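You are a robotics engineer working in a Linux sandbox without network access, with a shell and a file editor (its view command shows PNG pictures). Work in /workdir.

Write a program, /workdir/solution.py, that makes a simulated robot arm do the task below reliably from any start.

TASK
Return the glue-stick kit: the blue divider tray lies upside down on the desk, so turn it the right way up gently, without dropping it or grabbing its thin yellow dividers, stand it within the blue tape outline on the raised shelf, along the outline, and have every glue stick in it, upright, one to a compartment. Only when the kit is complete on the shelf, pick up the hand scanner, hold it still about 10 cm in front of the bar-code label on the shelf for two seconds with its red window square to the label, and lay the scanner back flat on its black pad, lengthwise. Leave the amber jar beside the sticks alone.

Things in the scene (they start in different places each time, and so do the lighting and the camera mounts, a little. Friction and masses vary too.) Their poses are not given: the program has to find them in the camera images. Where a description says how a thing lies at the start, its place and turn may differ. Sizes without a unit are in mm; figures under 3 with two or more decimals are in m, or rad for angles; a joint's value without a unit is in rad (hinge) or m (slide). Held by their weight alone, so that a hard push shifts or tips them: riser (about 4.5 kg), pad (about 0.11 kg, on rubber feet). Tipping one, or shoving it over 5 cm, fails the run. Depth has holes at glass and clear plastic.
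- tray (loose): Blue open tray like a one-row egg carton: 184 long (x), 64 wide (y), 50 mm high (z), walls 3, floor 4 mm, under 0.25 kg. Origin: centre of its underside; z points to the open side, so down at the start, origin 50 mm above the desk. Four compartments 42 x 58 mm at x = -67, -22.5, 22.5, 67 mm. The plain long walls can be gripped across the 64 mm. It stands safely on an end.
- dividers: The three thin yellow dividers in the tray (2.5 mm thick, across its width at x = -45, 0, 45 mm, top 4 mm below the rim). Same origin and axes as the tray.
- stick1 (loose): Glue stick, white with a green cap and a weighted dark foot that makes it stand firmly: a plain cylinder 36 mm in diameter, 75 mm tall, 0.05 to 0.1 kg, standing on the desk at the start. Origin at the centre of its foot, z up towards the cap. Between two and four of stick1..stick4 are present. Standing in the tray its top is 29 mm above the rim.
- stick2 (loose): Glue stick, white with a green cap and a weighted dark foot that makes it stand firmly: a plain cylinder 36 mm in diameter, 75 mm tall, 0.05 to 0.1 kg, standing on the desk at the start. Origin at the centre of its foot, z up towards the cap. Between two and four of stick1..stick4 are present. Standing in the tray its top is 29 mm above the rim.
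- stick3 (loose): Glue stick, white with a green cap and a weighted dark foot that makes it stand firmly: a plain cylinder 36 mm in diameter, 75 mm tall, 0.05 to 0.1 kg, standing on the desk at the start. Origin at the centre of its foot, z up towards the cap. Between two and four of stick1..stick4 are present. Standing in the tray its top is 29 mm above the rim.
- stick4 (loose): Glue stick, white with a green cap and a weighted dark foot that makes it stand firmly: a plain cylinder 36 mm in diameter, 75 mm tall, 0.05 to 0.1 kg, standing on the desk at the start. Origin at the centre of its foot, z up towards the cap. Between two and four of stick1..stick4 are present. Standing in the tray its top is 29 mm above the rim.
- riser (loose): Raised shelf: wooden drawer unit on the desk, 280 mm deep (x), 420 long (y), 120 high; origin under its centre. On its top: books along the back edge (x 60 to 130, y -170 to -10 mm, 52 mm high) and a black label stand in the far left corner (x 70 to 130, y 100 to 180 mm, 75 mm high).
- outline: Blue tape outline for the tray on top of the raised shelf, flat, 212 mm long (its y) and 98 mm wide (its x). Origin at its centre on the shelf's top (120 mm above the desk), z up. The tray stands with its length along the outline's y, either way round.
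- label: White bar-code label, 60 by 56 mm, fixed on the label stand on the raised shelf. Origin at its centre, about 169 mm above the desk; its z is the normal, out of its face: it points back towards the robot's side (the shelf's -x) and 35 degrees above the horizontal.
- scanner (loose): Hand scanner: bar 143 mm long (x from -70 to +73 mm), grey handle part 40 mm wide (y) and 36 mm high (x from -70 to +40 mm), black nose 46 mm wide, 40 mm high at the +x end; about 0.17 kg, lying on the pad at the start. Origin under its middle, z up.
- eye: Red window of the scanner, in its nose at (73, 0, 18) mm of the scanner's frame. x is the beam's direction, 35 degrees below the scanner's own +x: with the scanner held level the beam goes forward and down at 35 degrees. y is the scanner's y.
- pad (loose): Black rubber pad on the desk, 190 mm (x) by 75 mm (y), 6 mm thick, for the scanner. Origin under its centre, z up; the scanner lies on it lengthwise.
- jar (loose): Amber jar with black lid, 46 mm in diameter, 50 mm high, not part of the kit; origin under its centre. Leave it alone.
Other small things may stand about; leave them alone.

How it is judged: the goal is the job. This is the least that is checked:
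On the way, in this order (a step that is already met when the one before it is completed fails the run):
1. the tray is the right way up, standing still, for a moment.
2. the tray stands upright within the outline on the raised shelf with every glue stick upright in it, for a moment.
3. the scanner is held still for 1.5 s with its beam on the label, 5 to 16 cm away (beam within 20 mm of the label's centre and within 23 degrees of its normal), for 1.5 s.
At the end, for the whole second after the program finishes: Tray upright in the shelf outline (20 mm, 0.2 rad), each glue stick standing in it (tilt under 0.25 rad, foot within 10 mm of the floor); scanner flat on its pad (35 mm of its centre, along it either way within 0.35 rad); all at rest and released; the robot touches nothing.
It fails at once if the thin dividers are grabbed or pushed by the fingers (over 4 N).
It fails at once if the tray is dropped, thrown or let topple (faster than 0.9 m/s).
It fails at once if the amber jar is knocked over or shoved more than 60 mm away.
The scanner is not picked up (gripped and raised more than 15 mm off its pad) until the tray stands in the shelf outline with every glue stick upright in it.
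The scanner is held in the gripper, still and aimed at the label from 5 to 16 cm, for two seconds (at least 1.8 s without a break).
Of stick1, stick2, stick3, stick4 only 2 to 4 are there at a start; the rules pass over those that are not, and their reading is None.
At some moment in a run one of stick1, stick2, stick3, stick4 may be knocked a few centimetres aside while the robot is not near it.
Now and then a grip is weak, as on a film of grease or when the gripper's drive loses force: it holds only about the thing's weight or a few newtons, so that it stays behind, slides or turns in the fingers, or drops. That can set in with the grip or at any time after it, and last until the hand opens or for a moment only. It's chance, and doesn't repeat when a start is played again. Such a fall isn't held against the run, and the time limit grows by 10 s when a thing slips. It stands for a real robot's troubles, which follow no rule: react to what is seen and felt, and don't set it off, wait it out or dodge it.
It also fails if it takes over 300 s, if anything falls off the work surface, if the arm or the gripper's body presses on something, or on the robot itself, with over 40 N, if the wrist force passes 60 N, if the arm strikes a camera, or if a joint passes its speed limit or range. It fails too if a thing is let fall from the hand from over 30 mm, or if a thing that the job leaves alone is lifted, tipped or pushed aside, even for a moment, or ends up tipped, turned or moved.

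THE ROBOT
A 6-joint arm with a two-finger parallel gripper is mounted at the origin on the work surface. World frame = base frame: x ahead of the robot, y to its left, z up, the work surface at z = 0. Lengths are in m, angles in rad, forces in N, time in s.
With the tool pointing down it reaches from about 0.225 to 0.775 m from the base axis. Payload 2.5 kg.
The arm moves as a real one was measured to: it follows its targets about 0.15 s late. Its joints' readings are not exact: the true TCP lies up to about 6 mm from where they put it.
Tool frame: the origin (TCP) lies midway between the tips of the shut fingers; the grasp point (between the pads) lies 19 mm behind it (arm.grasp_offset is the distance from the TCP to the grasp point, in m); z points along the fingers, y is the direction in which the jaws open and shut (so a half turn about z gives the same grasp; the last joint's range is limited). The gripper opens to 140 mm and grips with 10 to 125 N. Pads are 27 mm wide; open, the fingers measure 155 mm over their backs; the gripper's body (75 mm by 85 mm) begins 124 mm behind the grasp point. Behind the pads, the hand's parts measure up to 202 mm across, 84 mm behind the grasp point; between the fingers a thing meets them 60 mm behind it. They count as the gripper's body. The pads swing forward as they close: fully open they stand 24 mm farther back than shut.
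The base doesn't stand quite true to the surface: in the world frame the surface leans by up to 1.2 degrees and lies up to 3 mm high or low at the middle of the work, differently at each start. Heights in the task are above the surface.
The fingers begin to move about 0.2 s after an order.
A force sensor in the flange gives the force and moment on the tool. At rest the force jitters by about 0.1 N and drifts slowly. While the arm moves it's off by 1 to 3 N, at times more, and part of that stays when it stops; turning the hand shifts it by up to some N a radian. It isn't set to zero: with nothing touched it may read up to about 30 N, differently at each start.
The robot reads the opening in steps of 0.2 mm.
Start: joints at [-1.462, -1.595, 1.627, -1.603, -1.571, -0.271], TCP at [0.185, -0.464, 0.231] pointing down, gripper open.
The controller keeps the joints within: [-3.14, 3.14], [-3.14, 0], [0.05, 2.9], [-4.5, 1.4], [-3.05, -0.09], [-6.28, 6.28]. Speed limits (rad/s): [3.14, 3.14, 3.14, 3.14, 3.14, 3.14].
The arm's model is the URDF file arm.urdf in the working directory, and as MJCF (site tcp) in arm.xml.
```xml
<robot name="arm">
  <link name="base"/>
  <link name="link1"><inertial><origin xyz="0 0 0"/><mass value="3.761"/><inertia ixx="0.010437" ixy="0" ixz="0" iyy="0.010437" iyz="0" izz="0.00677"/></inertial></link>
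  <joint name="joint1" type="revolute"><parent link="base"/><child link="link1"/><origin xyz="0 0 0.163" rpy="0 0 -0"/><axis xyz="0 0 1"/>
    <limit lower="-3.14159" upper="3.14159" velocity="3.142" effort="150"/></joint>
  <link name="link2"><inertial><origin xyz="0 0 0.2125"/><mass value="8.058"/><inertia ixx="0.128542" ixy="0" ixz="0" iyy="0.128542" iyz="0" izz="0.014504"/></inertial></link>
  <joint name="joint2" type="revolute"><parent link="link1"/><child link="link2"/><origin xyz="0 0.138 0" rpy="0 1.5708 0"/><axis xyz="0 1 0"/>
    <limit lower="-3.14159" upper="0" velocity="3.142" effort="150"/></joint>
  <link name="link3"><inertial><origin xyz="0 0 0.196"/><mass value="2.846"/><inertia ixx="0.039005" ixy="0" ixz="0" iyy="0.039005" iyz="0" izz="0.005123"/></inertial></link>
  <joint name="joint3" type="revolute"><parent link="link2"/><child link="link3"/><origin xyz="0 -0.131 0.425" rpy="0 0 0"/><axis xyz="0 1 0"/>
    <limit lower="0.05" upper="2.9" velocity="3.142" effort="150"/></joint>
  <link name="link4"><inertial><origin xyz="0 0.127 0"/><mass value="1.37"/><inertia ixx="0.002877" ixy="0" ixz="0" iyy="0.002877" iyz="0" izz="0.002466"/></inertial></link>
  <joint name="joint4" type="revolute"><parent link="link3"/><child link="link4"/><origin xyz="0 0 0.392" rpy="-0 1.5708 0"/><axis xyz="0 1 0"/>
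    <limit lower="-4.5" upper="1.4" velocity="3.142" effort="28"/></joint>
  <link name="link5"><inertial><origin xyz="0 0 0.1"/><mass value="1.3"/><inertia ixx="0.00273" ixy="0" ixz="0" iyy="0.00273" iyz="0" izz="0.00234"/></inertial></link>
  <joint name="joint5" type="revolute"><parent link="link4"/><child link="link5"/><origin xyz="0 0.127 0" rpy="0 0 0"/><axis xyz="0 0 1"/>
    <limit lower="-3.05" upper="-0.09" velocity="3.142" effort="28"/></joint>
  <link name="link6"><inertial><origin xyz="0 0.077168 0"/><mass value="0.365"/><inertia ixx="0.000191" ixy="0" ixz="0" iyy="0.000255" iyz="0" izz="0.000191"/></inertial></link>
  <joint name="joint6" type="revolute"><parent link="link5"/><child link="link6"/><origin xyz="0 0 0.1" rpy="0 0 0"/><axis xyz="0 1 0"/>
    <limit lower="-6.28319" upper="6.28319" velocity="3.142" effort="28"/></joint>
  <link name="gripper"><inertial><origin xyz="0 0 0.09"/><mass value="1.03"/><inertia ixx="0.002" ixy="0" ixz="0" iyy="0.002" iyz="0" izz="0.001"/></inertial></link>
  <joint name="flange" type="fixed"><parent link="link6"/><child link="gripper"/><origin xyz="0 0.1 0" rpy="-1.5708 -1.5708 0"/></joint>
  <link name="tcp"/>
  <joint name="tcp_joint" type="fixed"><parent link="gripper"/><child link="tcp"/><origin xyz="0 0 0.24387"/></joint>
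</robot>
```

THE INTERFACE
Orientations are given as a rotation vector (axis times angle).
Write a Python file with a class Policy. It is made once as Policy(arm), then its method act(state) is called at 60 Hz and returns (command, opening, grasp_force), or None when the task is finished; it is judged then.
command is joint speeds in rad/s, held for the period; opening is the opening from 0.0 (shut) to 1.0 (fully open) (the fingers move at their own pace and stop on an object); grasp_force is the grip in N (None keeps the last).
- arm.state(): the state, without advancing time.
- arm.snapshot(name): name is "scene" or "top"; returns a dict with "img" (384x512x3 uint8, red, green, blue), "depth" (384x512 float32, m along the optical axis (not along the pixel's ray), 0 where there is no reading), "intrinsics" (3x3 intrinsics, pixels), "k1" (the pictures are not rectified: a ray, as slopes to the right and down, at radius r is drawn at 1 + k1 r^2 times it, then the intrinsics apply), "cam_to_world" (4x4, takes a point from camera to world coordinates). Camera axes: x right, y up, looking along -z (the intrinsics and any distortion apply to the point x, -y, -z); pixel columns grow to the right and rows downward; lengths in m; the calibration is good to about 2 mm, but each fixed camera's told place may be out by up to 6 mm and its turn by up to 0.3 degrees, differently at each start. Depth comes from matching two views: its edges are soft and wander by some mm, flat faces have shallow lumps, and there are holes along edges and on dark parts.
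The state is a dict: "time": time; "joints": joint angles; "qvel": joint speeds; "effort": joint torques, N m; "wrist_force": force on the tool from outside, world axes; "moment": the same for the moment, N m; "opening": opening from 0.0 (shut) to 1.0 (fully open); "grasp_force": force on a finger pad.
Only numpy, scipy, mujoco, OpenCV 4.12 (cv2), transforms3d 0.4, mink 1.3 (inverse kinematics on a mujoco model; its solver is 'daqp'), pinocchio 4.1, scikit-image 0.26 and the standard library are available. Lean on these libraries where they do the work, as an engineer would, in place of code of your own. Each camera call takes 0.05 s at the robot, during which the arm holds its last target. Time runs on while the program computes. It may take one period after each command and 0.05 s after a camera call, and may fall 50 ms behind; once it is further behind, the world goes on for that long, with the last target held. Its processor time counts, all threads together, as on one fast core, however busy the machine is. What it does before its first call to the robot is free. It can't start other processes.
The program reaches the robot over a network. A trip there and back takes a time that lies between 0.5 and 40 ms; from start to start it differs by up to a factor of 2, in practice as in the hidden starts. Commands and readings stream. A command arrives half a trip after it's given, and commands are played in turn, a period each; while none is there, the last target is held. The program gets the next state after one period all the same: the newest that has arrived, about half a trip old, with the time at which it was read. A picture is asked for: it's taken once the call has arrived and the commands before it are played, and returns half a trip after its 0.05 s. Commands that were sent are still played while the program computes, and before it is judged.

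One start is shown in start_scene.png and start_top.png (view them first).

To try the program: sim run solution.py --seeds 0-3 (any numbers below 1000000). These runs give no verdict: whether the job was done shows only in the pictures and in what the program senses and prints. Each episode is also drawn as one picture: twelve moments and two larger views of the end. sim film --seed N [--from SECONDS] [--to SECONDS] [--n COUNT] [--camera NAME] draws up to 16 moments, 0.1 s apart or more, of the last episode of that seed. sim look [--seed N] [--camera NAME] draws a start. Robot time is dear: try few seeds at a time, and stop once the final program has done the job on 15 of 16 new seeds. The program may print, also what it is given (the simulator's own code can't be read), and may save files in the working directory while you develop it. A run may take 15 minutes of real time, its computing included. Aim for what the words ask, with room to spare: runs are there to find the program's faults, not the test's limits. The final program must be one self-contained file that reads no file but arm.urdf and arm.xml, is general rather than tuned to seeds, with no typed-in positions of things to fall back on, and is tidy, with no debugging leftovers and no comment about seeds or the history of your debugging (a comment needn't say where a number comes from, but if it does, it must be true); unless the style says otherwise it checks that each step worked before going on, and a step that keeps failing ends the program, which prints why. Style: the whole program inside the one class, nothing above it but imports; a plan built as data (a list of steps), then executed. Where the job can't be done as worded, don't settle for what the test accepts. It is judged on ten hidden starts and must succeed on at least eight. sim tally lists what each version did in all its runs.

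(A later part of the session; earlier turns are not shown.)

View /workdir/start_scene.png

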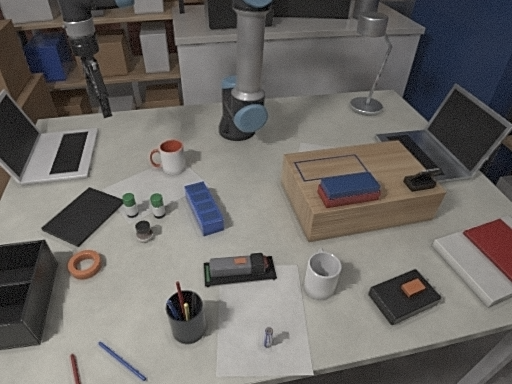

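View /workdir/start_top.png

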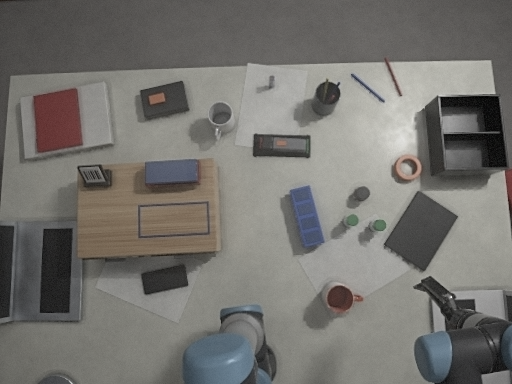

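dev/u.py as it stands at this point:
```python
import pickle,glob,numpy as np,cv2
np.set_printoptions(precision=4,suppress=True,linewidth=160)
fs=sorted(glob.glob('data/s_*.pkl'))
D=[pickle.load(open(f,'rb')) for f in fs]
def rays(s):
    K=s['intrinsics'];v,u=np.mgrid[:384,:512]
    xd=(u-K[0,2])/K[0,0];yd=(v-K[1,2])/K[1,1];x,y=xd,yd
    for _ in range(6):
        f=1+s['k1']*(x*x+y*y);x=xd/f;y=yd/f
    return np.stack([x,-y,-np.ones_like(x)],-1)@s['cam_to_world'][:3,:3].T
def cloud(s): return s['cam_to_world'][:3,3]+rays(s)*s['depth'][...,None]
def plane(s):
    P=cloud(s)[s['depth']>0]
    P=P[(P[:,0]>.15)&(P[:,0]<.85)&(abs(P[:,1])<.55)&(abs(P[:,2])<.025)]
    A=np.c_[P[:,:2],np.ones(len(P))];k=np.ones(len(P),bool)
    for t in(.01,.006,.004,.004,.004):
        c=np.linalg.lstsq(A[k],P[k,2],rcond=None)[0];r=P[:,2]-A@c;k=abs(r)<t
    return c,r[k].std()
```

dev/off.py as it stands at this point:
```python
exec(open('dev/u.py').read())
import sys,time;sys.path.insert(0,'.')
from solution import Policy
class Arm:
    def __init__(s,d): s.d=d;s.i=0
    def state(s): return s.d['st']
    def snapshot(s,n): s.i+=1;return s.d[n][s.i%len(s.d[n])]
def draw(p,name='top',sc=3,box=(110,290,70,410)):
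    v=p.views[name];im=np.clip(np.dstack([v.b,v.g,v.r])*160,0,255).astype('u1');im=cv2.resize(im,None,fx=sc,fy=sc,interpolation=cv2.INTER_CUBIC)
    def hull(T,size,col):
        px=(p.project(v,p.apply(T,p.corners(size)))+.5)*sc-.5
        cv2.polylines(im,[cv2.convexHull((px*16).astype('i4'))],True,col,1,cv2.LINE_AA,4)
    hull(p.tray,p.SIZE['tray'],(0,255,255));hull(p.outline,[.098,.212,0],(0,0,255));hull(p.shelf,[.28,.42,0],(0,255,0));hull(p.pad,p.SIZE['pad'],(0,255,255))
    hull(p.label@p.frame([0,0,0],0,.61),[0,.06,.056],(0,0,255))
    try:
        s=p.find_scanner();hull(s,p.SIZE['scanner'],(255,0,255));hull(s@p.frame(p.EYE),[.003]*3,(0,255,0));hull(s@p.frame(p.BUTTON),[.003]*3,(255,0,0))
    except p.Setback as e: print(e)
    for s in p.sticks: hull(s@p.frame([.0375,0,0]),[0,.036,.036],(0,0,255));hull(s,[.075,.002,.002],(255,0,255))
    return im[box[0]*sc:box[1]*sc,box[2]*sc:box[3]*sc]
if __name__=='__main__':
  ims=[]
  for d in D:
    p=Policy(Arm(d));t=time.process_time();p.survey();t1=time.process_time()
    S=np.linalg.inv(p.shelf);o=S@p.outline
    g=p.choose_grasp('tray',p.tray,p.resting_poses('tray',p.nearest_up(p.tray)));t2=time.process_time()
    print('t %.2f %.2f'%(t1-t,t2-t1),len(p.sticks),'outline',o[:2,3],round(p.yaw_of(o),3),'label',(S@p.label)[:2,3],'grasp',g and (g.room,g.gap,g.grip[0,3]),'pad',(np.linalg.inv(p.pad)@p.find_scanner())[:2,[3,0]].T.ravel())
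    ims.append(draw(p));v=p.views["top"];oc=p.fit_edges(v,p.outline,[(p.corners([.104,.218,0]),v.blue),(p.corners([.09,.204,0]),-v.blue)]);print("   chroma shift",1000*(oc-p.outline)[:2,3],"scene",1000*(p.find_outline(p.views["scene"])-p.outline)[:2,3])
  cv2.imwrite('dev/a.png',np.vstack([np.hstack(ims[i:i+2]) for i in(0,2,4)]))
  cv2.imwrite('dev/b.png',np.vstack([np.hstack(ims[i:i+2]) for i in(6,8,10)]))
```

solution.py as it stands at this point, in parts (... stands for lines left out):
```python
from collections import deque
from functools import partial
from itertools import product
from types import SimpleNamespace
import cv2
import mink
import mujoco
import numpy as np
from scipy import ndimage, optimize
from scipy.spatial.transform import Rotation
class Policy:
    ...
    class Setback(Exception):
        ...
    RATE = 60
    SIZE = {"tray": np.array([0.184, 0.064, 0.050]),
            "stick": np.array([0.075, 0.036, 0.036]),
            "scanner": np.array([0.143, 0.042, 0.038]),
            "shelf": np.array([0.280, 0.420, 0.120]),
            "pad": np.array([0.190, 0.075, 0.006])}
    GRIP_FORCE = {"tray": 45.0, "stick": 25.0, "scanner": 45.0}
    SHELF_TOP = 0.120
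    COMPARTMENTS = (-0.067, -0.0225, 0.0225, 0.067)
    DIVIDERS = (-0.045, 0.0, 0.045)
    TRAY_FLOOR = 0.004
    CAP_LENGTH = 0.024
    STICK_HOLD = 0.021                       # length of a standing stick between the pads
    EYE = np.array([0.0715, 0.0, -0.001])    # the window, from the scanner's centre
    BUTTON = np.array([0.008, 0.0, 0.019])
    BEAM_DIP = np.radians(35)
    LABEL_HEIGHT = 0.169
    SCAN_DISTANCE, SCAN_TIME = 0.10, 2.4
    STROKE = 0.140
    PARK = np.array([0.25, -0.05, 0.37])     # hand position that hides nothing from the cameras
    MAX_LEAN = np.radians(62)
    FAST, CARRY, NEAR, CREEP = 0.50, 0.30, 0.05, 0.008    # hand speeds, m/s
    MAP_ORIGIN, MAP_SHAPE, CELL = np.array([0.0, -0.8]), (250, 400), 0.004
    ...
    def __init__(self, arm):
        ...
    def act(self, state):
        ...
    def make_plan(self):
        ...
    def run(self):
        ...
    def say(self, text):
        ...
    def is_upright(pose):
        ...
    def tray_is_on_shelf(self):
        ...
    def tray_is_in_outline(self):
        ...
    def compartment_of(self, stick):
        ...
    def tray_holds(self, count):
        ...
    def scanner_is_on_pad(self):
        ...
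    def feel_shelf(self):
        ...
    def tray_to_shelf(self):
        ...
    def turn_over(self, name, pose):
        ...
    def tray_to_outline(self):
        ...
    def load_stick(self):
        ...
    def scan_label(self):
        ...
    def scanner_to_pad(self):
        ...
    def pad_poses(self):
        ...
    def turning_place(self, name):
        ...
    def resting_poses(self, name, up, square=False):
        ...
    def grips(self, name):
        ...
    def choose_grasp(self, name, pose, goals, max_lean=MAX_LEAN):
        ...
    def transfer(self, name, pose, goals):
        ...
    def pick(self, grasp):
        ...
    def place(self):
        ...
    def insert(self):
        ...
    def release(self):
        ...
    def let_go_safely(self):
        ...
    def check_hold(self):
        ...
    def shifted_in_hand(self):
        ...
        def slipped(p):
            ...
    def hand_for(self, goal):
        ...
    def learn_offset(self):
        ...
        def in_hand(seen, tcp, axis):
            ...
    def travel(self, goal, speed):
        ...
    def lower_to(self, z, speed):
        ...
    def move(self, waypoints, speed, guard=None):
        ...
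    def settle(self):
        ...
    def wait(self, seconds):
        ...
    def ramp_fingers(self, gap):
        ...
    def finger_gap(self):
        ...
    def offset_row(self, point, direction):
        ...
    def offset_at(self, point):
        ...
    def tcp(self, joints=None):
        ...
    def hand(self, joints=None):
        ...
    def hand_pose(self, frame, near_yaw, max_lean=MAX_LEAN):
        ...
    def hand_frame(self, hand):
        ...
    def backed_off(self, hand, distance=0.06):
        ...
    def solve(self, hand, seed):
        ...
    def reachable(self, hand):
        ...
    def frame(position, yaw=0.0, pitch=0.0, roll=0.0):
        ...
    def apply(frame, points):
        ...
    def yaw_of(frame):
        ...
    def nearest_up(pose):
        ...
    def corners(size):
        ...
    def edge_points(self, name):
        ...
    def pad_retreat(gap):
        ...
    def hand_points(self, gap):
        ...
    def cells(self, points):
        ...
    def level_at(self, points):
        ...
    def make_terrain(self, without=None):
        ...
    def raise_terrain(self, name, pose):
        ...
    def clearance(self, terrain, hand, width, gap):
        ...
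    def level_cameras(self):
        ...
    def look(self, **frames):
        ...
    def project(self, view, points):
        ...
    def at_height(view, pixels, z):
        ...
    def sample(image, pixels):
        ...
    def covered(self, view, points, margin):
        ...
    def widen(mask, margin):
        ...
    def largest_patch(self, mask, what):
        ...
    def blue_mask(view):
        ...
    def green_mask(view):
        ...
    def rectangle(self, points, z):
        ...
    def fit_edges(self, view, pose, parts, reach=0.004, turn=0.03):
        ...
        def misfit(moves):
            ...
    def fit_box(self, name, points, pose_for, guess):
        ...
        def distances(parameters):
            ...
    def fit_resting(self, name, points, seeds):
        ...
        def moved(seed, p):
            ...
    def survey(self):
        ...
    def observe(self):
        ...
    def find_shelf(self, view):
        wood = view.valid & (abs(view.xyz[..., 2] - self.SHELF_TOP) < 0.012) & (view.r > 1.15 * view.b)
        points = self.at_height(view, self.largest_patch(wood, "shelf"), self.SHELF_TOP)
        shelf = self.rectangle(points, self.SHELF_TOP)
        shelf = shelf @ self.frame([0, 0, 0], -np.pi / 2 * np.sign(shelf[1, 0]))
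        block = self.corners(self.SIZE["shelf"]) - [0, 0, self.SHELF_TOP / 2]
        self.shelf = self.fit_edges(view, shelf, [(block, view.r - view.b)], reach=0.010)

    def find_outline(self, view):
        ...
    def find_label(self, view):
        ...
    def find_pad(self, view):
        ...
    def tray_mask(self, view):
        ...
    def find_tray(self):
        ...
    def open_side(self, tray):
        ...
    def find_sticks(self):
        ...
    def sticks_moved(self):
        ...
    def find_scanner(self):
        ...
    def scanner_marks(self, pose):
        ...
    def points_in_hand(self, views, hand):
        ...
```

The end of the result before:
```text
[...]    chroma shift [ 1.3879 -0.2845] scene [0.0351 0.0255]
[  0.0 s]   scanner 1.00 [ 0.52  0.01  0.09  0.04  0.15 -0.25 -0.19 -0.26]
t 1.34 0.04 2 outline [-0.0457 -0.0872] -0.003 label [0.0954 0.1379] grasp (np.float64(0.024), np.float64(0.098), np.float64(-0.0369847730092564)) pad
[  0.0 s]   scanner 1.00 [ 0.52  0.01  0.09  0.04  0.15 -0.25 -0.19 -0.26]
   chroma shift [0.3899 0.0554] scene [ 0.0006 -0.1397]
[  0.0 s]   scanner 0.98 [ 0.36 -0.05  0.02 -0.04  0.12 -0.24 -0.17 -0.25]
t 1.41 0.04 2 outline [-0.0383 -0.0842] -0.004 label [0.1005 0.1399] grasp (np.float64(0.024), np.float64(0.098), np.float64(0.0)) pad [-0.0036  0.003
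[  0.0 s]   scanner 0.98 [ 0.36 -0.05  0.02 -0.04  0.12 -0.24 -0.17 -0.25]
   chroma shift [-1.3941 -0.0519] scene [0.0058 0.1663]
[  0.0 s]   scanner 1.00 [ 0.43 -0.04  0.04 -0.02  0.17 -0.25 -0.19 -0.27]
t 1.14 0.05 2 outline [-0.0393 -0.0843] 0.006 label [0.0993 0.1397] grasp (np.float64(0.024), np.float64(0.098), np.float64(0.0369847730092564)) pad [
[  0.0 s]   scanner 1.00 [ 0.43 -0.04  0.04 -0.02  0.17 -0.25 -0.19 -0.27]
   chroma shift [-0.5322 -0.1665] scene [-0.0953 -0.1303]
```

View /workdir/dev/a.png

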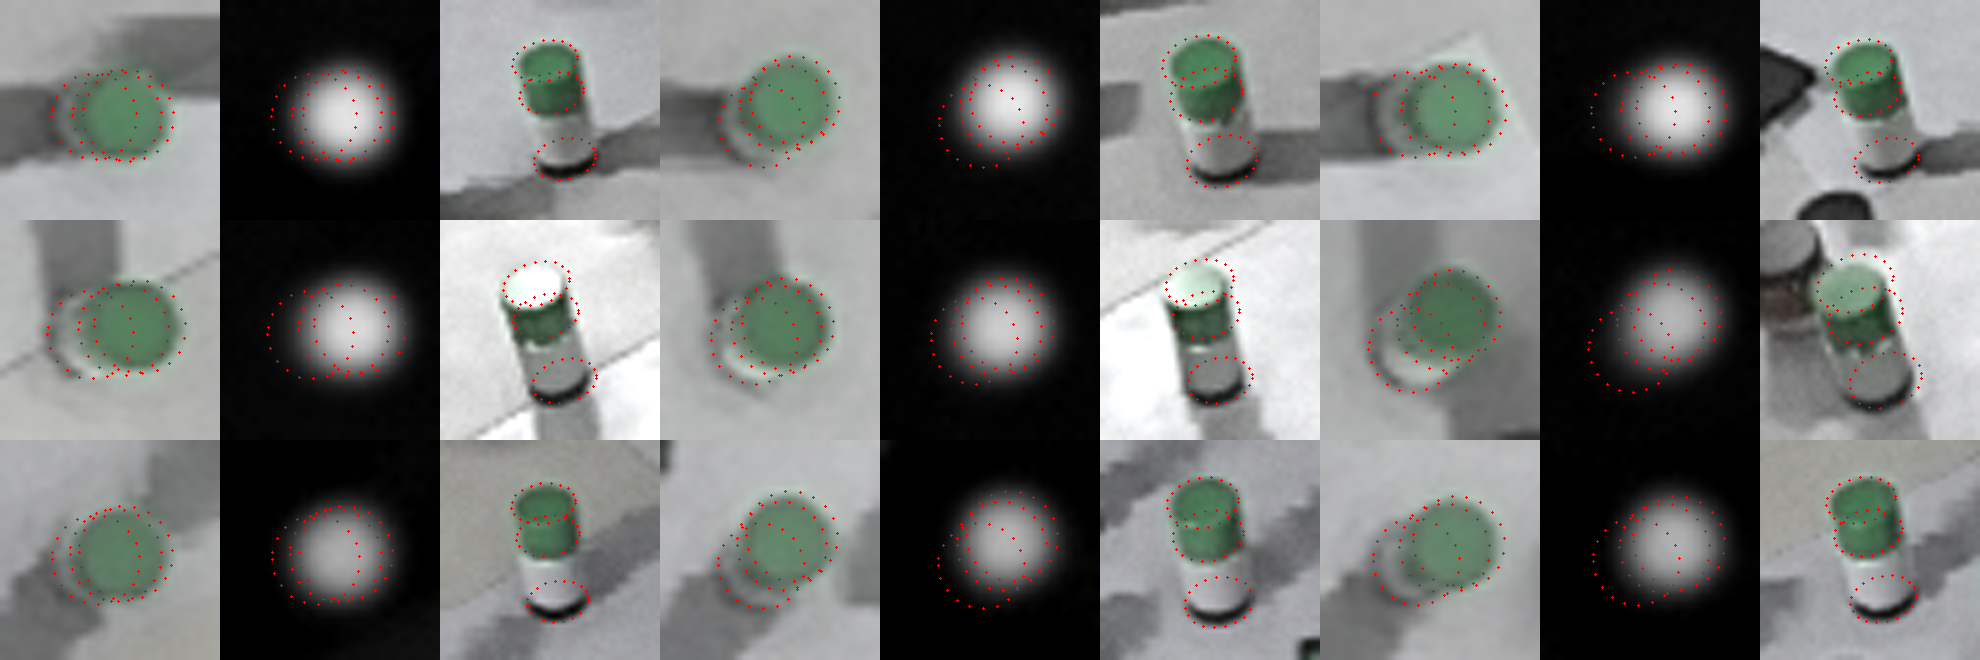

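```bash
cd /workdir; python3 - <<'E'
s=open('solution.py').read()
s=s.replace("[(block, view.r - view.b)]","[(block, np.clip(view.r - view.b, 0, 0.2))]")
s=s.replace("CAP_LENGTH = 0.024","CAP_LENGTH = 0.022")
open('solution.py','w').write(s)
E
OMP_NUM_THREADS=1 python3 dev/off.py | grep  '^t'|cut -c1-80
cat > dev/wrap.py <<'E'

import pickle, time, os, traceback
_Base=Policy
class Policy(_Base):
    def __init__(s,arm):
        s.id='%d'%(time.time_ns()//1000%10**9); s.f=open('data/r_%s.pkl'%s.id,'wb'); print('id',s.id); s.tr=[]; s.n=0; s.flag=None
        outer=s
        class A:
            def state(a): return arm.state()
            def snapshot(a,n):
                sh=arm.snapshot(n); d=dict(sh); d['depth']=(sh['depth']*10000).clip(0,65535).astype('u2'); outer.buf.append((n,d)); return sh
        s.buf=[]
        super().__init__(A())
    def look(s,**k):
        v=super().look(**k)
        h=s.held
        pickle.dump(dict(t=s.state['time'],k=k,shots=s.buf,q=s.target,off=(s.offset_xy,s.offset_z),expected=dict(getattr(s,'expected',{})),held=h and dict(name=h.name,grip=h.grip,width=h.width)),s.f);s.f.flush();s.buf=[]
        return v
    def pick(s,g):
        if g: s.say('  grasp %s room %.0f gap %.0f pick %s place %s'%(g.name,g.room*1e3,g.gap*1e3,np.round(g.pick,3),np.round(g.place,3)))
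        yield from super().pick(g)
        s.say('  held w %.1f F %.0f'%(g.width*1e3,s.state['grasp_force']))
    def release(s):
        s.say('  release dz %.1f F %.0f'%(1e3*(s.hand()[2]-s.held.place[2]),s.state['grasp_force']))
        yield from super().release()
    def observe(s):
        super().observe()
        e=s.expected.get('tray',s.tray)
        s.say('  tray %s up %s vs exp %s | sticks %s'%(np.round(s.tray[:3,3],3),np.round(s.tray[2,:3],2),np.round(1e3*(s.tray-e)[:3,3],1),[tuple(np.round(1e3*(np.linalg.inv(s.tray)@k)[:2,3],1).tolist())+(s.compartment_of(k),) if s.compartment_of(k) is not None else tuple(np.round(k[:3,3],3).tolist()) for k in s.sticks]))
    def act(s,st):
        try: r=super().act(st)
        except Exception: traceback.print_exc(file=__import__('sys').stdout); r=None
        s.tr.append(np.r_[st['time'],st['wrist_force'],st['moment'],st['opening']*.14,s.gap,st['grasp_force'],s.held is not None,st['joints']])
        if s.held and hasattr(s.held,'taken_at') and st['grasp_force']<.6*s.force and s.flag is not s.held:
            s.flag=s.held;s.say('  !! grip force low %.1f gap %.1f'%(st['grasp_force'],st['opening']*140))
        if r is None: np.save('data/t_%s.npy'%s.id,np.array(s.tr))
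        return r
E
cat > dev/go.sh <<'E'
cd /workdir; cat solution.py dev/wrap.py $2 > dev/run.py; sim run dev/run.py --seeds $1
E
time sh dev/go.sh 0
```

```text
t 1.07 0.03 3 outline [-0.0396 -0.085 ] 0.01 label [0.0991 0.14  ] grasp (np.flo
t 0.92 0.02 4 outline [-0.0465 -0.084 ] -0.005 label [0.094  0.1396] grasp (np.f
t 0.98 0.02 3 outline [-0.0423 -0.084 ] 0.014 label [0.097  0.1398] grasp (np.fl
t 0.82 0.02 3 outline [-0.0436 -0.084 ] -0.018 label [0.0962 0.1395] grasp (np.f
t 1.13 0.02 3 outline [-0.0401 -0.0845] 0.0 label [0.0986 0.1409] grasp (np.floa
t 0.94 0.03 4 outline [-0.043  -0.0846] -0.004 label [0.0986 0.1402] grasp (np.f
t 1.17 0.02 4 outline [-0.042  -0.0831] -0.027 label [0.1003 0.1389] grasp (np.f
t 1.01 0.02 3 outline [-0.0416 -0.084 ] 0.002 label [0.0983 0.1401] grasp (np.fl
t 0.85 0.02 4 outline [-0.042  -0.0851] 0.002 label [0.0984 0.1388] grasp (np.fl
t 0.92 0.02 2 outline [-0.0449 -0.0867] -0.002 label [0.0962 0.1384] grasp (np.f
t 0.79 0.02 2 outline [-0.0382 -0.0842] -0.004 label [0.1005 0.14  ] grasp (np.f
t 0.90 0.02 2 outline [-0.039  -0.0843] 0.007 label [0.0994 0.1399] grasp (np.fl
seed 0: ran (66.64 s, 0.98 s of it while the program computed)
  peaks (forces smoothed over 0.04 s; joint_speed as a share of its limit): {'wrist_N': 13.81, 'joint_speed': 0.63}
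  printed:
    id 863125882
    [  0.0 s]   rest tray 0.96 0.58 [ 0.   0.   2.5 -0.  -0.   0.2]
    [  0.0 s]   tray [ 0.475 -0.137  0.025] up [ 0.  0. -1.] vs exp [0. 0. 0.] | sticks [(0.536, -0.443, 0.038), (0.544, -0.261, 0.038), (0.475, -0.317, 0.038), (0.613, -0.253, 0.038)]
    [  0.0 s]   rest scanner 3.00 2.57 [ 0.2  0.1  1.4 -0.2 -4.4  1.4]
    [  0.0 s]   scanner 0.98 [ 0.43  0.    0.08  0.02  0.13 -0.25 -0.19 -0.28]
    [  0.0 s] feel the shelf's height
    [ 10.1 s]   rest tray 0.83 0.43 [-0.1  0.1  2.4  0.1 -1.  -2.4]
    [ 10.1 s]   tray [ 0.475 -0.136  0.025] up [ 0.  0. -1.] vs exp [0. 0. 0.] | sticks [(0.536, -0.443, 0.038), (0.613, -0.253, 0.038), (0.475, -0.317, 0.038), (0.544, -0.261, 0.038)]
    [ 10.1 s] carry the tray to the shelf
    [ 10.1 s]   grasp tray room 24 gap 98 pick [ 0.475 -0.136  0.004 -2.716  0.   ] place [ 0.505  0.296  0.124 -1.426  0.   ]
    [ 15.2 s]   held w 63.1 F 45
    [ 18.2 s]   in hand 907 [ -1.6 -16.1 -10.6   0.6] [ 0.3 -2.1 15.8]
    [ 18.2 s] the tray has shifted in the hand
    [ 19.6 s]   in hand 849 [ 5.4  9.9  6.8 -0.1] [ 0.4 -2.9 -9.6]
    [ 19.6 s] the tray has shifted in the hand
    [ 21.2 s]   in hand 826 [ -3.3 -12.1  -9.4   1. ] [ 0.  -0.3 11.2]
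    [ 21.2 s] the tray has shifted in the hand
    [ 22.9 s]   in hand 964 [-0.3  9.9  8.  -0.5] [ -0.5   3.2 -10.7]
    [ 22.9 s] the tray has shifted in the hand
    [ 22.9 s] setback: the tray could not be set down as planned
    [ 23.8 s]   release dz 16.4 F 47
    [ 27.4 s]   rest tray 0.64 0.34 [ 0.1  0.   2.5 -0.1 -2.6 -0.2]
    [ 27.4 s]   tray [0.507 0.297 0.145] up [ 0.  0. -1.] vs exp [  1.9  -2.2 -22.7] | sticks [(0.536, -0.443, 0.038), (0.613, -0.253, 0.038), (0.544, -0.261, 0.038), (0.475, -0.317, 0.038)]
    [ 27.4 s] turn the tray upright
    [ 27.4 s]   grasp tray room 24 gap 98 pick [ 0.513  0.26   0.135 -1.409  0.785] place [ 0.506  0.286  0.249 -1.426 -0.785]
    [ 32.5 s]   held w 63.3 F 45
    [ 36.0 s]   in hand 970 [-3.3 -2.3  0.  -0.5] [-0.6  3.9 -0.7]
    [ 38.4 s]   release dz 0.3 F 45
    [ 42.3 s]   rest tray 0.62 0.61 [-0.3  0.6 -0.   0.6  0.2  0.6]
    [ 42.3 s]   tray [0.502 0.292 0.212] up [1. 0. 0.] vs exp [-2.4 -4.  -0.3] | sticks [(0.536, -0.443, 0.038), (0.614, -0.253, 0.038), (0.544, -0.26, 0.038), (0.475, -0.317, 0.038)]
    [ 42.3 s] turn the tray upright
    [ 42.3 s]   grasp tray room 24 gap 98 pick [ 0.501  0.302  0.249 -1.444  0.785] place [ 0.499  0.332  0.135 -1.426 -0.785]
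    [ 47.5 s]   held w 63.3 F 45
    [ 51.0 s]   in hand 1065 [ 1.8 -0.7  0.  -0.1] [ 0.1 -0.8  1.8]
    [ 53.2 s]   release dz 1.4 F 46
    [ 57.1 s]   rest tray 10.56 9.74 [ -0.2  -0.6  -7.2   2.7 -11.  -32.9]
    [ 57.1 s]   tray [0.46  0.226 0.145] up [0. 0. 1.] vs exp [-45.2 -69.5  -1.4] | sticks [(0.468, -0.433, 0.038), (0.544, -0.261, 0.038), (0.475, -0.317, 0.038), (0.613, -0.252, 0.038)]
    [ 57.1 s] stand the tray in the outline
    [ 57.1 s]   grasp tray room 24 gap 98 pick [ 0.43   0.22   0.124  0.207 -0.   ] place [ 0.514  0.222  0.124 -1.432 -0.   ]
    [ 61.9 s]   release dz -0.0 F 0
    [ 63.5 s] setback: the fingers did not close on the tray
    Traceback (most recent call last):
      File "/workdir/dev/run.py", line 1101, in act
        try: r=super().act(st)
               ~~~~~~~~~~~^^^^
      File "/workdir/dev/run.py", line 79, in act
        target = next(self.program, None)
      File "/workdir/dev/run.py", line 117, in run
        self.observe()
        ~~~~~~~~~~~~^^
      File "/workdir/dev/run.py", line 1097, in observe
        super().observe()
        ~~~~~~~~~~~~~~~^^
      File "/workdir/dev/run.py", line 897, in observe
        self.views = self.look(top=3, scene=2)
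                     ~~~~~~~~~^^^^^^^^^^^^^^^^
      File "/workdir/dev/run.py", line 1087, in look
        pickle.dump(dict(t=s.state['time'],k=k,shots=s.buf,q=s.target,off=(s.offset_xy,s.offset_z),expected=dict(getattr(s,'expected',{})),held=h and dict(name=h.name,grip=h.grip,width=h.width)),s.f);s.f.flush();s.buf=[]
        ~~~~~~~~~~~^^^^^^^^^^^^^^^^^^^^^^^^^^^^^^^^^^^^^^^^^^^^^^^^^^^^^^^^^^^^^^^^^^^^^^^^^^^^^^^^^^^^^^^^^^^^^^^^^^^^^^^^^^^^^^^^^^^^^^^^^^^^^^^^^^^^^^^^^^^^^^^^^^^^^^^^^^^^^^^^^^^^^^^^^^^^^^^^^^^^
    OSError: [Errno 27] File too large
seed 0 drawn, picture: /workdir/pics/film_14_0.png
1 run

real	2m14.397s
user	0m0.037s
sys	0m0.008s
```

```bash
cd /workdir; wc -l solution.py; ls -la data/r_*; cat > dev/rep.py <<'E'
exec(open('dev/u.py').read().replace("D=[pickle.load(open(f,'rb')) for f in fs]",""))
import sys,time;sys.path.insert(0,'.')
from solution import Policy
from types import SimpleNamespace
src=open('dev/off.py').read();exec(src[src.index('def draw'):src.index("if __name__")])
def load(id):
    L=[]
    for fn in sorted(glob.glob('data/r_%s*.pkl'%id)):
        f=open(fn,'rb')
        try:
            while 1: L.append(pickle.load(f))
        except Exception: pass
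    return L
class Arm:
    def __init__(s,L): s.L=L;s.buf=[x for l in L[:2] for x in l['shots']]
    def state(s): return dict(joints=s.L[0]['q'],time=0,opening=1.)
    def snapshot(s,n):
        m,d=s.buf.pop(0);assert m==n;d=dict(d);d['depth']=d['depth'].astype('f4')/1e4;return d
def start(id):
    L=load(id);p=Policy(Arm(L));p.survey();return p,L
def goto(p,l):
    p.arm.buf=list(l['shots']);p.target=l['q'];p.offset_xy,p.offset_z=l['off'];p.expected=dict(l['expected']);p.state['time']=l['t']
    p.held=l['held'] and SimpleNamespace(**l['held'])
    if p.held:p.state['opening']=p.held.width/.14
def crop(p,v,c,w=45,out=450,T=None,name='tray',mask=None):
    c=p.project(v,c).round().astype(int);sc=out/(2*w);c=np.clip(c,w,[512-w,384-w]);sl=np.s_[c[1]-w:c[1]+w,c[0]-w:c[0]+w]
    im=cv2.resize(np.clip(np.dstack([v.b,v.g,v.r])*170,0,255).astype('u1')[sl],(out,out),interpolation=cv2.INTER_CUBIC)
    z=cv2.applyColorMap(np.clip((v.xyz[...,2]-.1)/.12*255,0,255).astype('u1'),cv2.COLORMAP_TURBO)
    if mask is not None: z[~mask]//=3
    z=cv2.resize(z[sl],(out,out),interpolation=0)
    if T is not None:
        px=(p.project(v,p.apply(T,p.corners(p.SIZE[name])))-c+w+.5)*sc-.5
        for q in px: cv2.circle(im,tuple(q.round().astype(int).tolist()),2,(0,0,255),-1);cv2.circle(z,tuple(q.round().astype(int).tolist()),2,(255,255,255),-1)
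    return im,z
E
cat > dev/r1.py <<'E'
exec(open('dev/rep.py').read())
p,L=start('863125882')
for i,l in enumerate(L):print(i,l['t'],l['k'],l['held'] and l['held']['name'])
rows=[]
for i in(4,11,14):
    goto(p,L[i]);V=p.look(**L[i]['k']);T=p.hand_frame(p.hand())@np.linalg.inv(p.held.grip) if p.held else p.expected['tray']
    rows.append(np.hstack([x for v in V.values() for x in crop(p,v,T[:3,3],T=T,mask=p.tray_mask(v))]))
cv2.imwrite('dev/a.png',np.vstack(rows))
E
python3 dev/r1.py
```

View /workdir/dev/a.png

View /workdir/pics/film_14_0.png

```text
1070 solution.py
-rw-r--r-- 1 agent agent 67108864 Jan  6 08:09 data/r_863125882.pkl
[  0.0 s]   rest tray 0.92 0.55 [ 0.   0.   2.5 -0.   0.2  0.5]
[  0.0 s]   rest scanner 3.08 2.64 [ 0.3  0.   1.3 -0.3 -5.1  1.4]
[  0.0 s]   scanner 0.98 [ 0.43 -0.    0.08  0.02  0.12 -0.25 -0.19 -0.27]
0 0.0 {'top': 3, 'scene': 3} None
1 0.0 {'top': 3, 'scene': 2} None
2 10.0833 {'top': 3, 'scene': 2} None
3 12.3333 {'top': 1, 'scene': 1} None
4 18.2 {'top': 2, 'scene': 2} tray
5 19.6417 {'top': 2, 'scene': 2} tray
6 21.175 {'top': 2, 'scene': 2} tray
7 22.9 {'top': 2, 'scene': 2} tray
8 27.35 {'top': 3, 'scene': 2} None
9 29.625 {'top': 1, 'scene': 1} None
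10 35.975 {'top': 2, 'scene': 2} tray
11 42.2667 {'top': 3, 'scene': 2} None
12 44.5917 {'top': 1, 'scene': 1} None
13 50.95 {'top': 2, 'scene': 2} tray
14 57.1 {'top': 3, 'scene': 2} None
15 58.9667 {'top': 1, 'scene': 1} None
```

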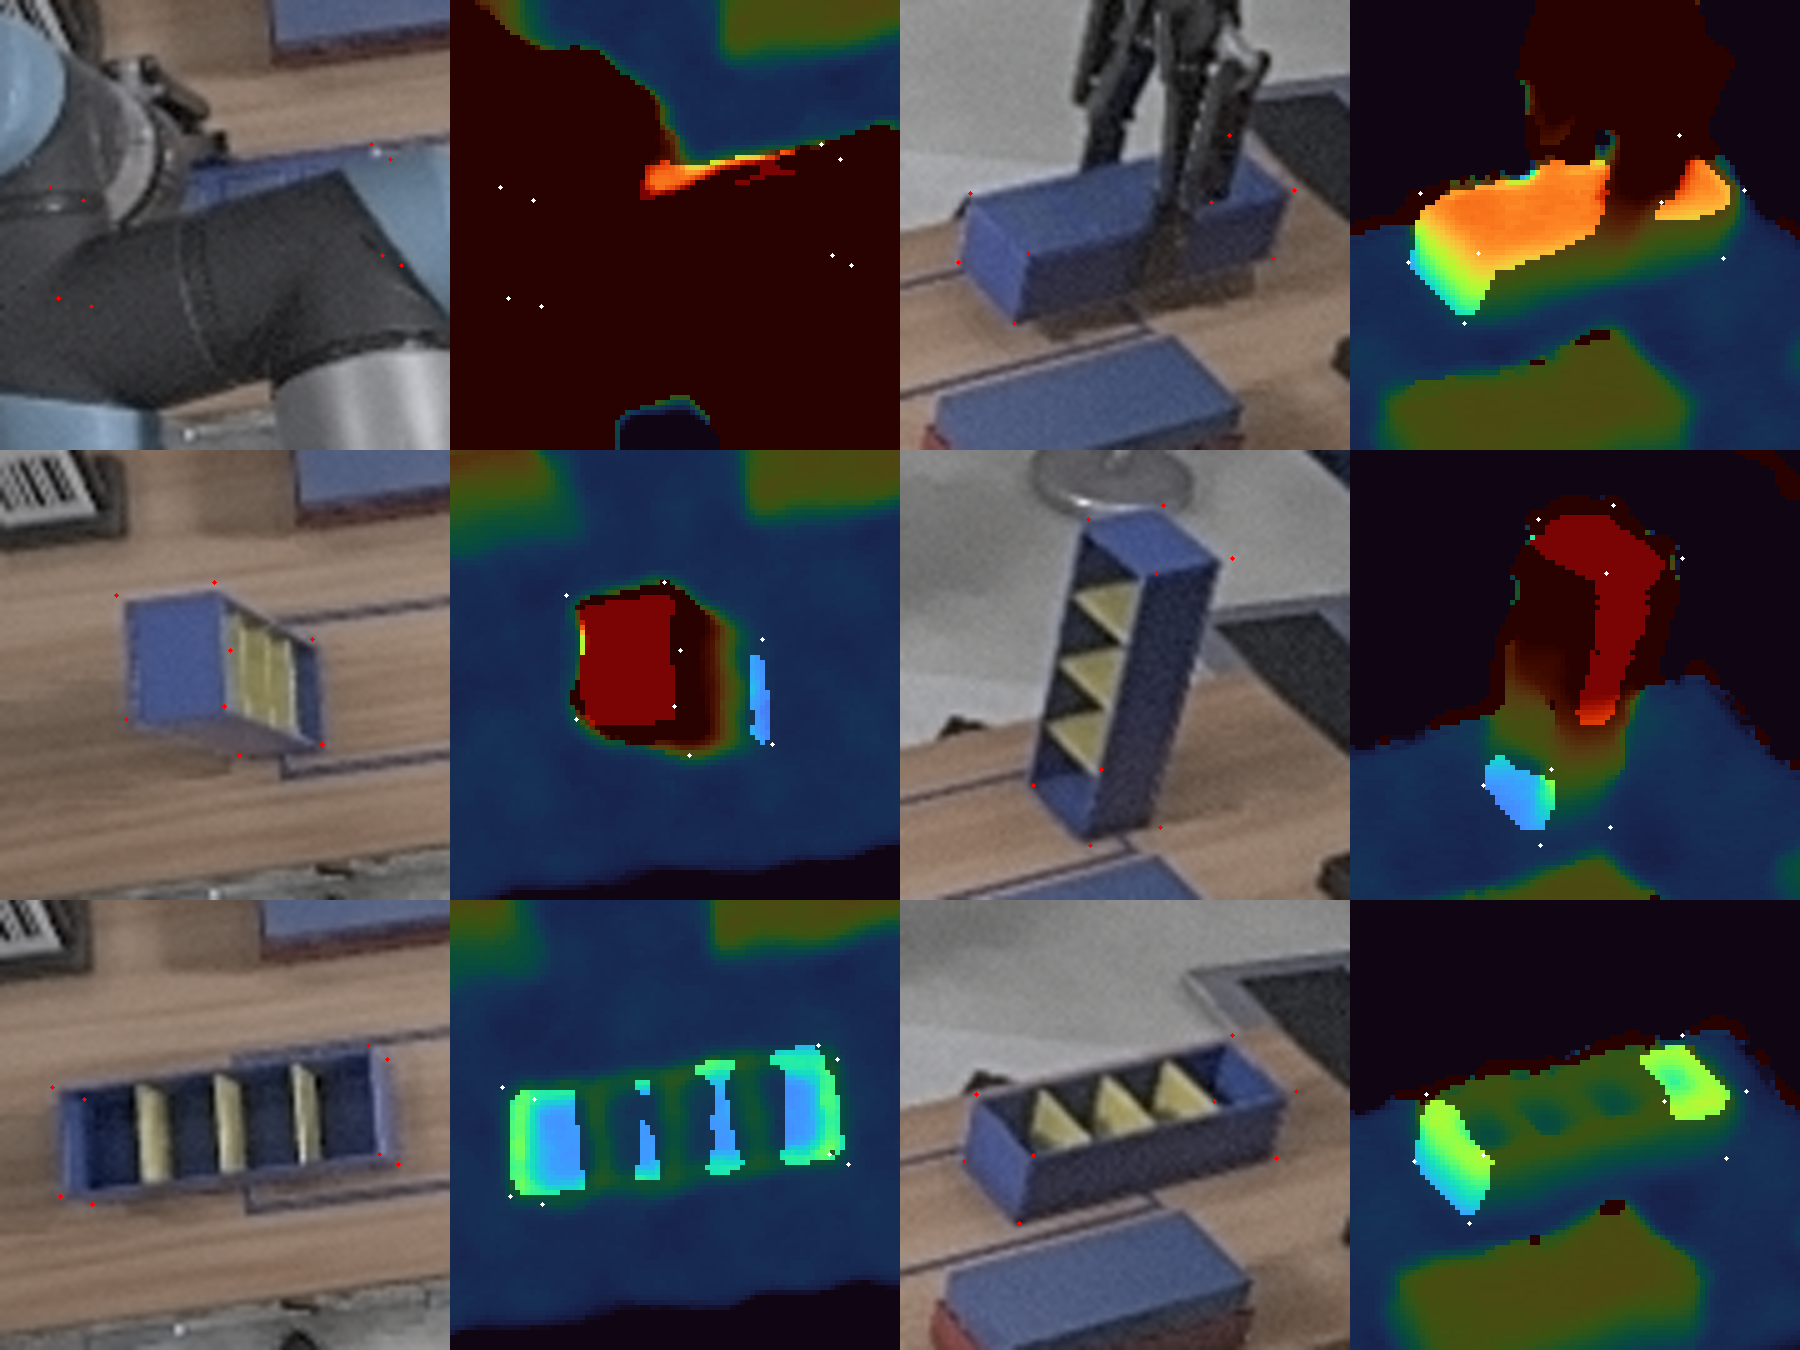

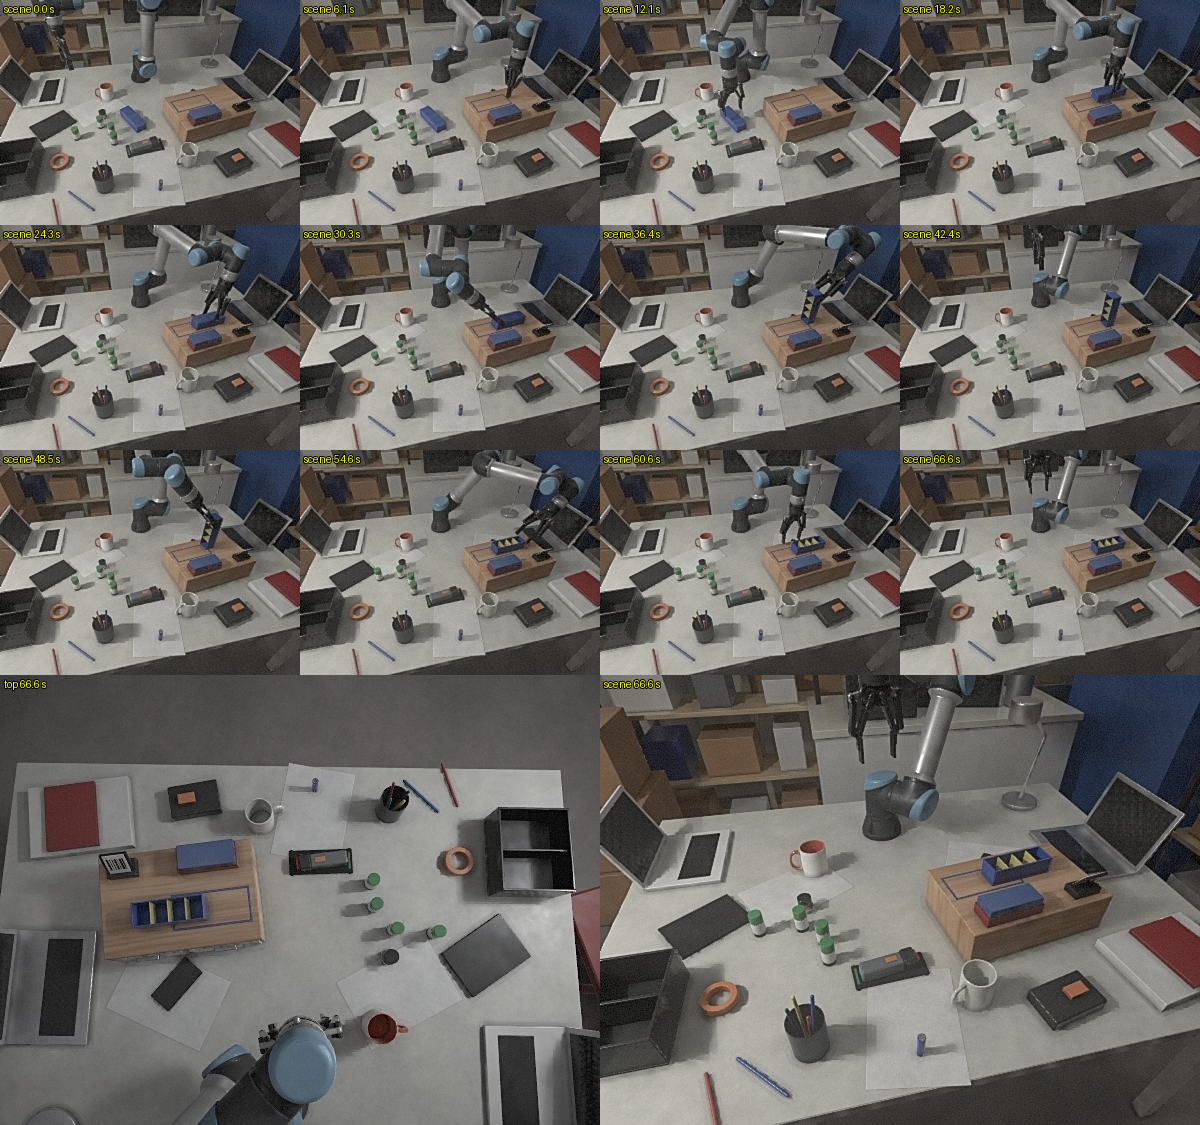

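```bash
cd /workdir; cat > dev/r2.py <<'E'
import numpy as np
np.set_printoptions(precision=2,suppress=True,linewidth=170)
t=np.load('data/t_863125882.npy')
for a,b in((22.9,23.9),(36.2,38.5),(51.2,53.3),(5.5,7.5)):
    m=(t[:,0]>a)&(t[:,0]<b);print(a,t[m,3].round(1))
E
python3 dev/r2.py; sed -n 1,30p solution.py | cat -A | head -12; sed -n 60,100p solution.py
```

```text
22.9 [ -4.5  -4.5  -4.6  -4.5  -4.4  -4.4  -4.4  -4.2  -4.4  -4.3  -3.   -3.3  -2.8  -2.9  -1.9  -1.2  -1.8  -1.2  -1.1  -0.7  -0.1  -0.5  -1.4  -1.6  -3.2  -6.4  -8.5 -10.8
 -12.1 -13.  -13.9 -14.1 -14.2 -14.5 -14.1 -14.2 -14.5 -14.7 -14.8 -14.8 -14.6 -14.8 -15.  -14.9 -15.  -15.  -15.1]
36.2 [-17.9 -18.1 -17.9 -17.9 -18.  -18.  -17.9 -17.8 -17.8 -17.8 -18.1 -18.4 -18.4 -18.5 -18.5 -18.2 -18.5 -18.7 -18.9 -18.3 -18.3 -18.4 -18.2 -18.8 -18.6 -18.7 -19.2 -19.
 -19.  -18.4 -18.6 -18.8 -18.8 -18.6 -18.5 -18.4 -18.4 -18.2 -18.  -18.3 -18.2 -18.1 -18.2 -18.6 -18.  -18.3 -18.2 -18.3 -18.6 -19.1 -18.7 -18.7 -18.4 -18.1 -18.3 -18.2
 -17.8 -18.1 -18.1 -18.1 -17.8 -17.9 -18.  -17.9 -18.4 -18.3 -18.2 -18.2 -18.1 -17.8 -18.  -18.1 -18.1 -18.1 -18.3 -18.3 -18.2 -18.3 -18.3 -18.3 -18.5 -18.7 -18.6 -18.9
 -18.8 -18.7 -18.  -18.  -18.1 -18.3 -18.1 -17.7 -17.8 -18.  -17.9 -18.  -18.1 -18.  -17.8 -18.  -17.8 -17.5 -17.9 -18.1 -18.1 -18.8 -18.7 -18.6 -18.4 -18.4 -18.5 -18.5
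 -18.3 -17.9 -18.7 -18.7 -18.6 -18.3 -15.6 -13.4 -12.7 -11.7 -11.7 -13.  -14.6 -15.7 -16.3 -17.1 -17.2 -17.4 -17.7 -17.8 -17.9 -17.9 -18.3 -18.2 -18.4]
51.2 [-18.5 -18.7 -18.7 -18.5 -18.5 -18.1 -18.1 -18.3 -18.3 -18.4 -18.2 -18.2 -18.1 -18.4 -18.7 -17.9 -19.  -18.7 -18.8 -18.6 -18.7 -18.7 -18.8 -18.9 -18.6 -18.4 -18.5 -18.8
 -18.5 -18.4 -18.5 -18.8 -18.8 -18.5 -18.6 -18.6 -18.6 -18.5 -18.5 -18.7 -18.7 -18.9 -18.8 -19.1 -19.  -19.  -18.7 -18.2 -18.6 -18.8 -19.3 -19.2 -19.  -19.1 -19.4 -18.9
 -19.1 -19.4 -19.5 -19.7 -19.4 -19.3 -19.6 -19.7 -19.5 -19.3 -19.3 -19.1 -19.6 -19.7 -19.3 -19.  -18.6 -18.7 -18.3 -18.6 -18.7 -18.7 -18.6 -18.6 -18.6 -18.5 -18.7 -18.8
 -18.8 -18.8 -18.8 -19.3 -19.1 -18.9 -19.1 -19.2 -19.2 -19.1 -19.2 -19.2 -18.7 -18.9 -18.5 -18.6 -18.1 -18.4 -18.3 -18.4 -18.5 -18.4 -18.1 -18.1 -16.6 -14.  -13.  -12.3
 -12.  -12.8 -14.2 -15.5 -16.2 -16.7 -17.2 -17.5 -17.7 -17.9 -17.8 -17.9 -18. ]
5.5 [-11.6 -12.  -11.4 -11.8 -11.8 -11.8 -11.6 -12.  -11.7 -11.5 -11.6 -12.  -12.1 -11.2 -11.7 -11.9 -11.7 -12.  -11.9 -12.2 -12.1 -11.7 -11.6 -11.6 -11.7 -11.9 -11.9 -11.4
 -11.5 -11.6 -11.9 -11.9 -11.8 -11.8 -12.5 -12.2 -12.4 -12.4 -12.1 -11.9 -11.9 -11.9 -12.  -12.1 -12.1 -12.4 -12.4 -12.1 -11.9 -11.9 -11.7 -12.  -11.8 -12.  -12.1 -11.8
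 -11.8 -11.5 -11.5 -11.6 -11.8 -11.6 -11.8 -12.  -11.7 -11.6 -11.6 -11.6 -11.9 -11.8 -11.7 -11.7 -11.7 -11.8 -11.6 -12.1 -11.9 -11.9 -12.2 -12.  -11.9 -11.9 -11.7 -11.
 -11.4 -11.4 -11.3 -11.7 -11.6 -11.9 -12.  -12.2 -11.8 -11.8 -11.9 -11.6 -11.6 -11.4 -11.3 -11.  -11.4 -11.8 -11.9 -12.  -12.6 -12.1 -12.  -12.2 -12.1 -12.3 -11.7 -12.
 -11.8 -11.7 -12.1 -12.1 -12.2 -12.3 -12.2]
from collections import deque$
from functools import partial$
from itertools import product$
from types import SimpleNamespace$
$
import cv2$
import mink$
import mujoco$
import numpy as np$
from scipy import ndimage, optimize$
from scipy.spatial.transform import Rotation$
$
        self.tcp_task = mink.FrameTask("tcp", "site", position_cost=1.0, orientation_cost=0.3)
        self.joint_limits = [mink.ConfigurationLimit(model)]

        self.state = arm.state()
        self.target = np.array(self.state["joints"])
        self.gap, self.force = self.STROKE, 20.0
        self.held = None
        self.last_move = None
        self.scanned = False

        # Where the joints put a point minus where the cameras see it: a linear function of
        # the place for x and y (with its covariance), and a constant for z.
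        self.offset_xy = np.zeros(8)
        self.offset_cov = np.diag(np.tile([0.006, 0.002, 0.002, 0.001], 2) ** 2)
        self.offset_z = None
        self.program = self.run()

    def act(self, state):
        self.state = state
        target = next(self.program, None)
        if target is None:
            return None
        speeds, self.target = (target - self.target) * self.RATE, target
        return speeds, self.gap / self.STROKE, self.force

    def make_plan(self):
        """The steps as (name, action, test that it is done, attempts allowed)."""
        plan = [("feel the shelf's height", self.feel_shelf, lambda: self.offset_z is not None, 2),
                ("carry the tray to the shelf", self.tray_to_shelf, self.tray_is_on_shelf, 5),
                ("turn the tray upright", lambda: self.turn_over("tray", self.tray),
                 lambda: self.is_upright(self.tray), 7),
                ("stand the tray in the outline", self.tray_to_outline, self.tray_is_in_outline, 4)]
        plan += [(f"put stick {n} in the tray", self.load_stick, partial(self.tray_holds, n), 5)
                 for n in range(1, len(self.sticks) + 1)]
        plan += [("scan the label", self.scan_label, lambda: self.scanned, 6),
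                 ("lay the scanner on its pad", self.scanner_to_pad, self.scanner_is_on_pad, 5)]
        return plan

    def run(self):
        """Works on the first step that is not done, and looks again after every attempt."""
        try:
```

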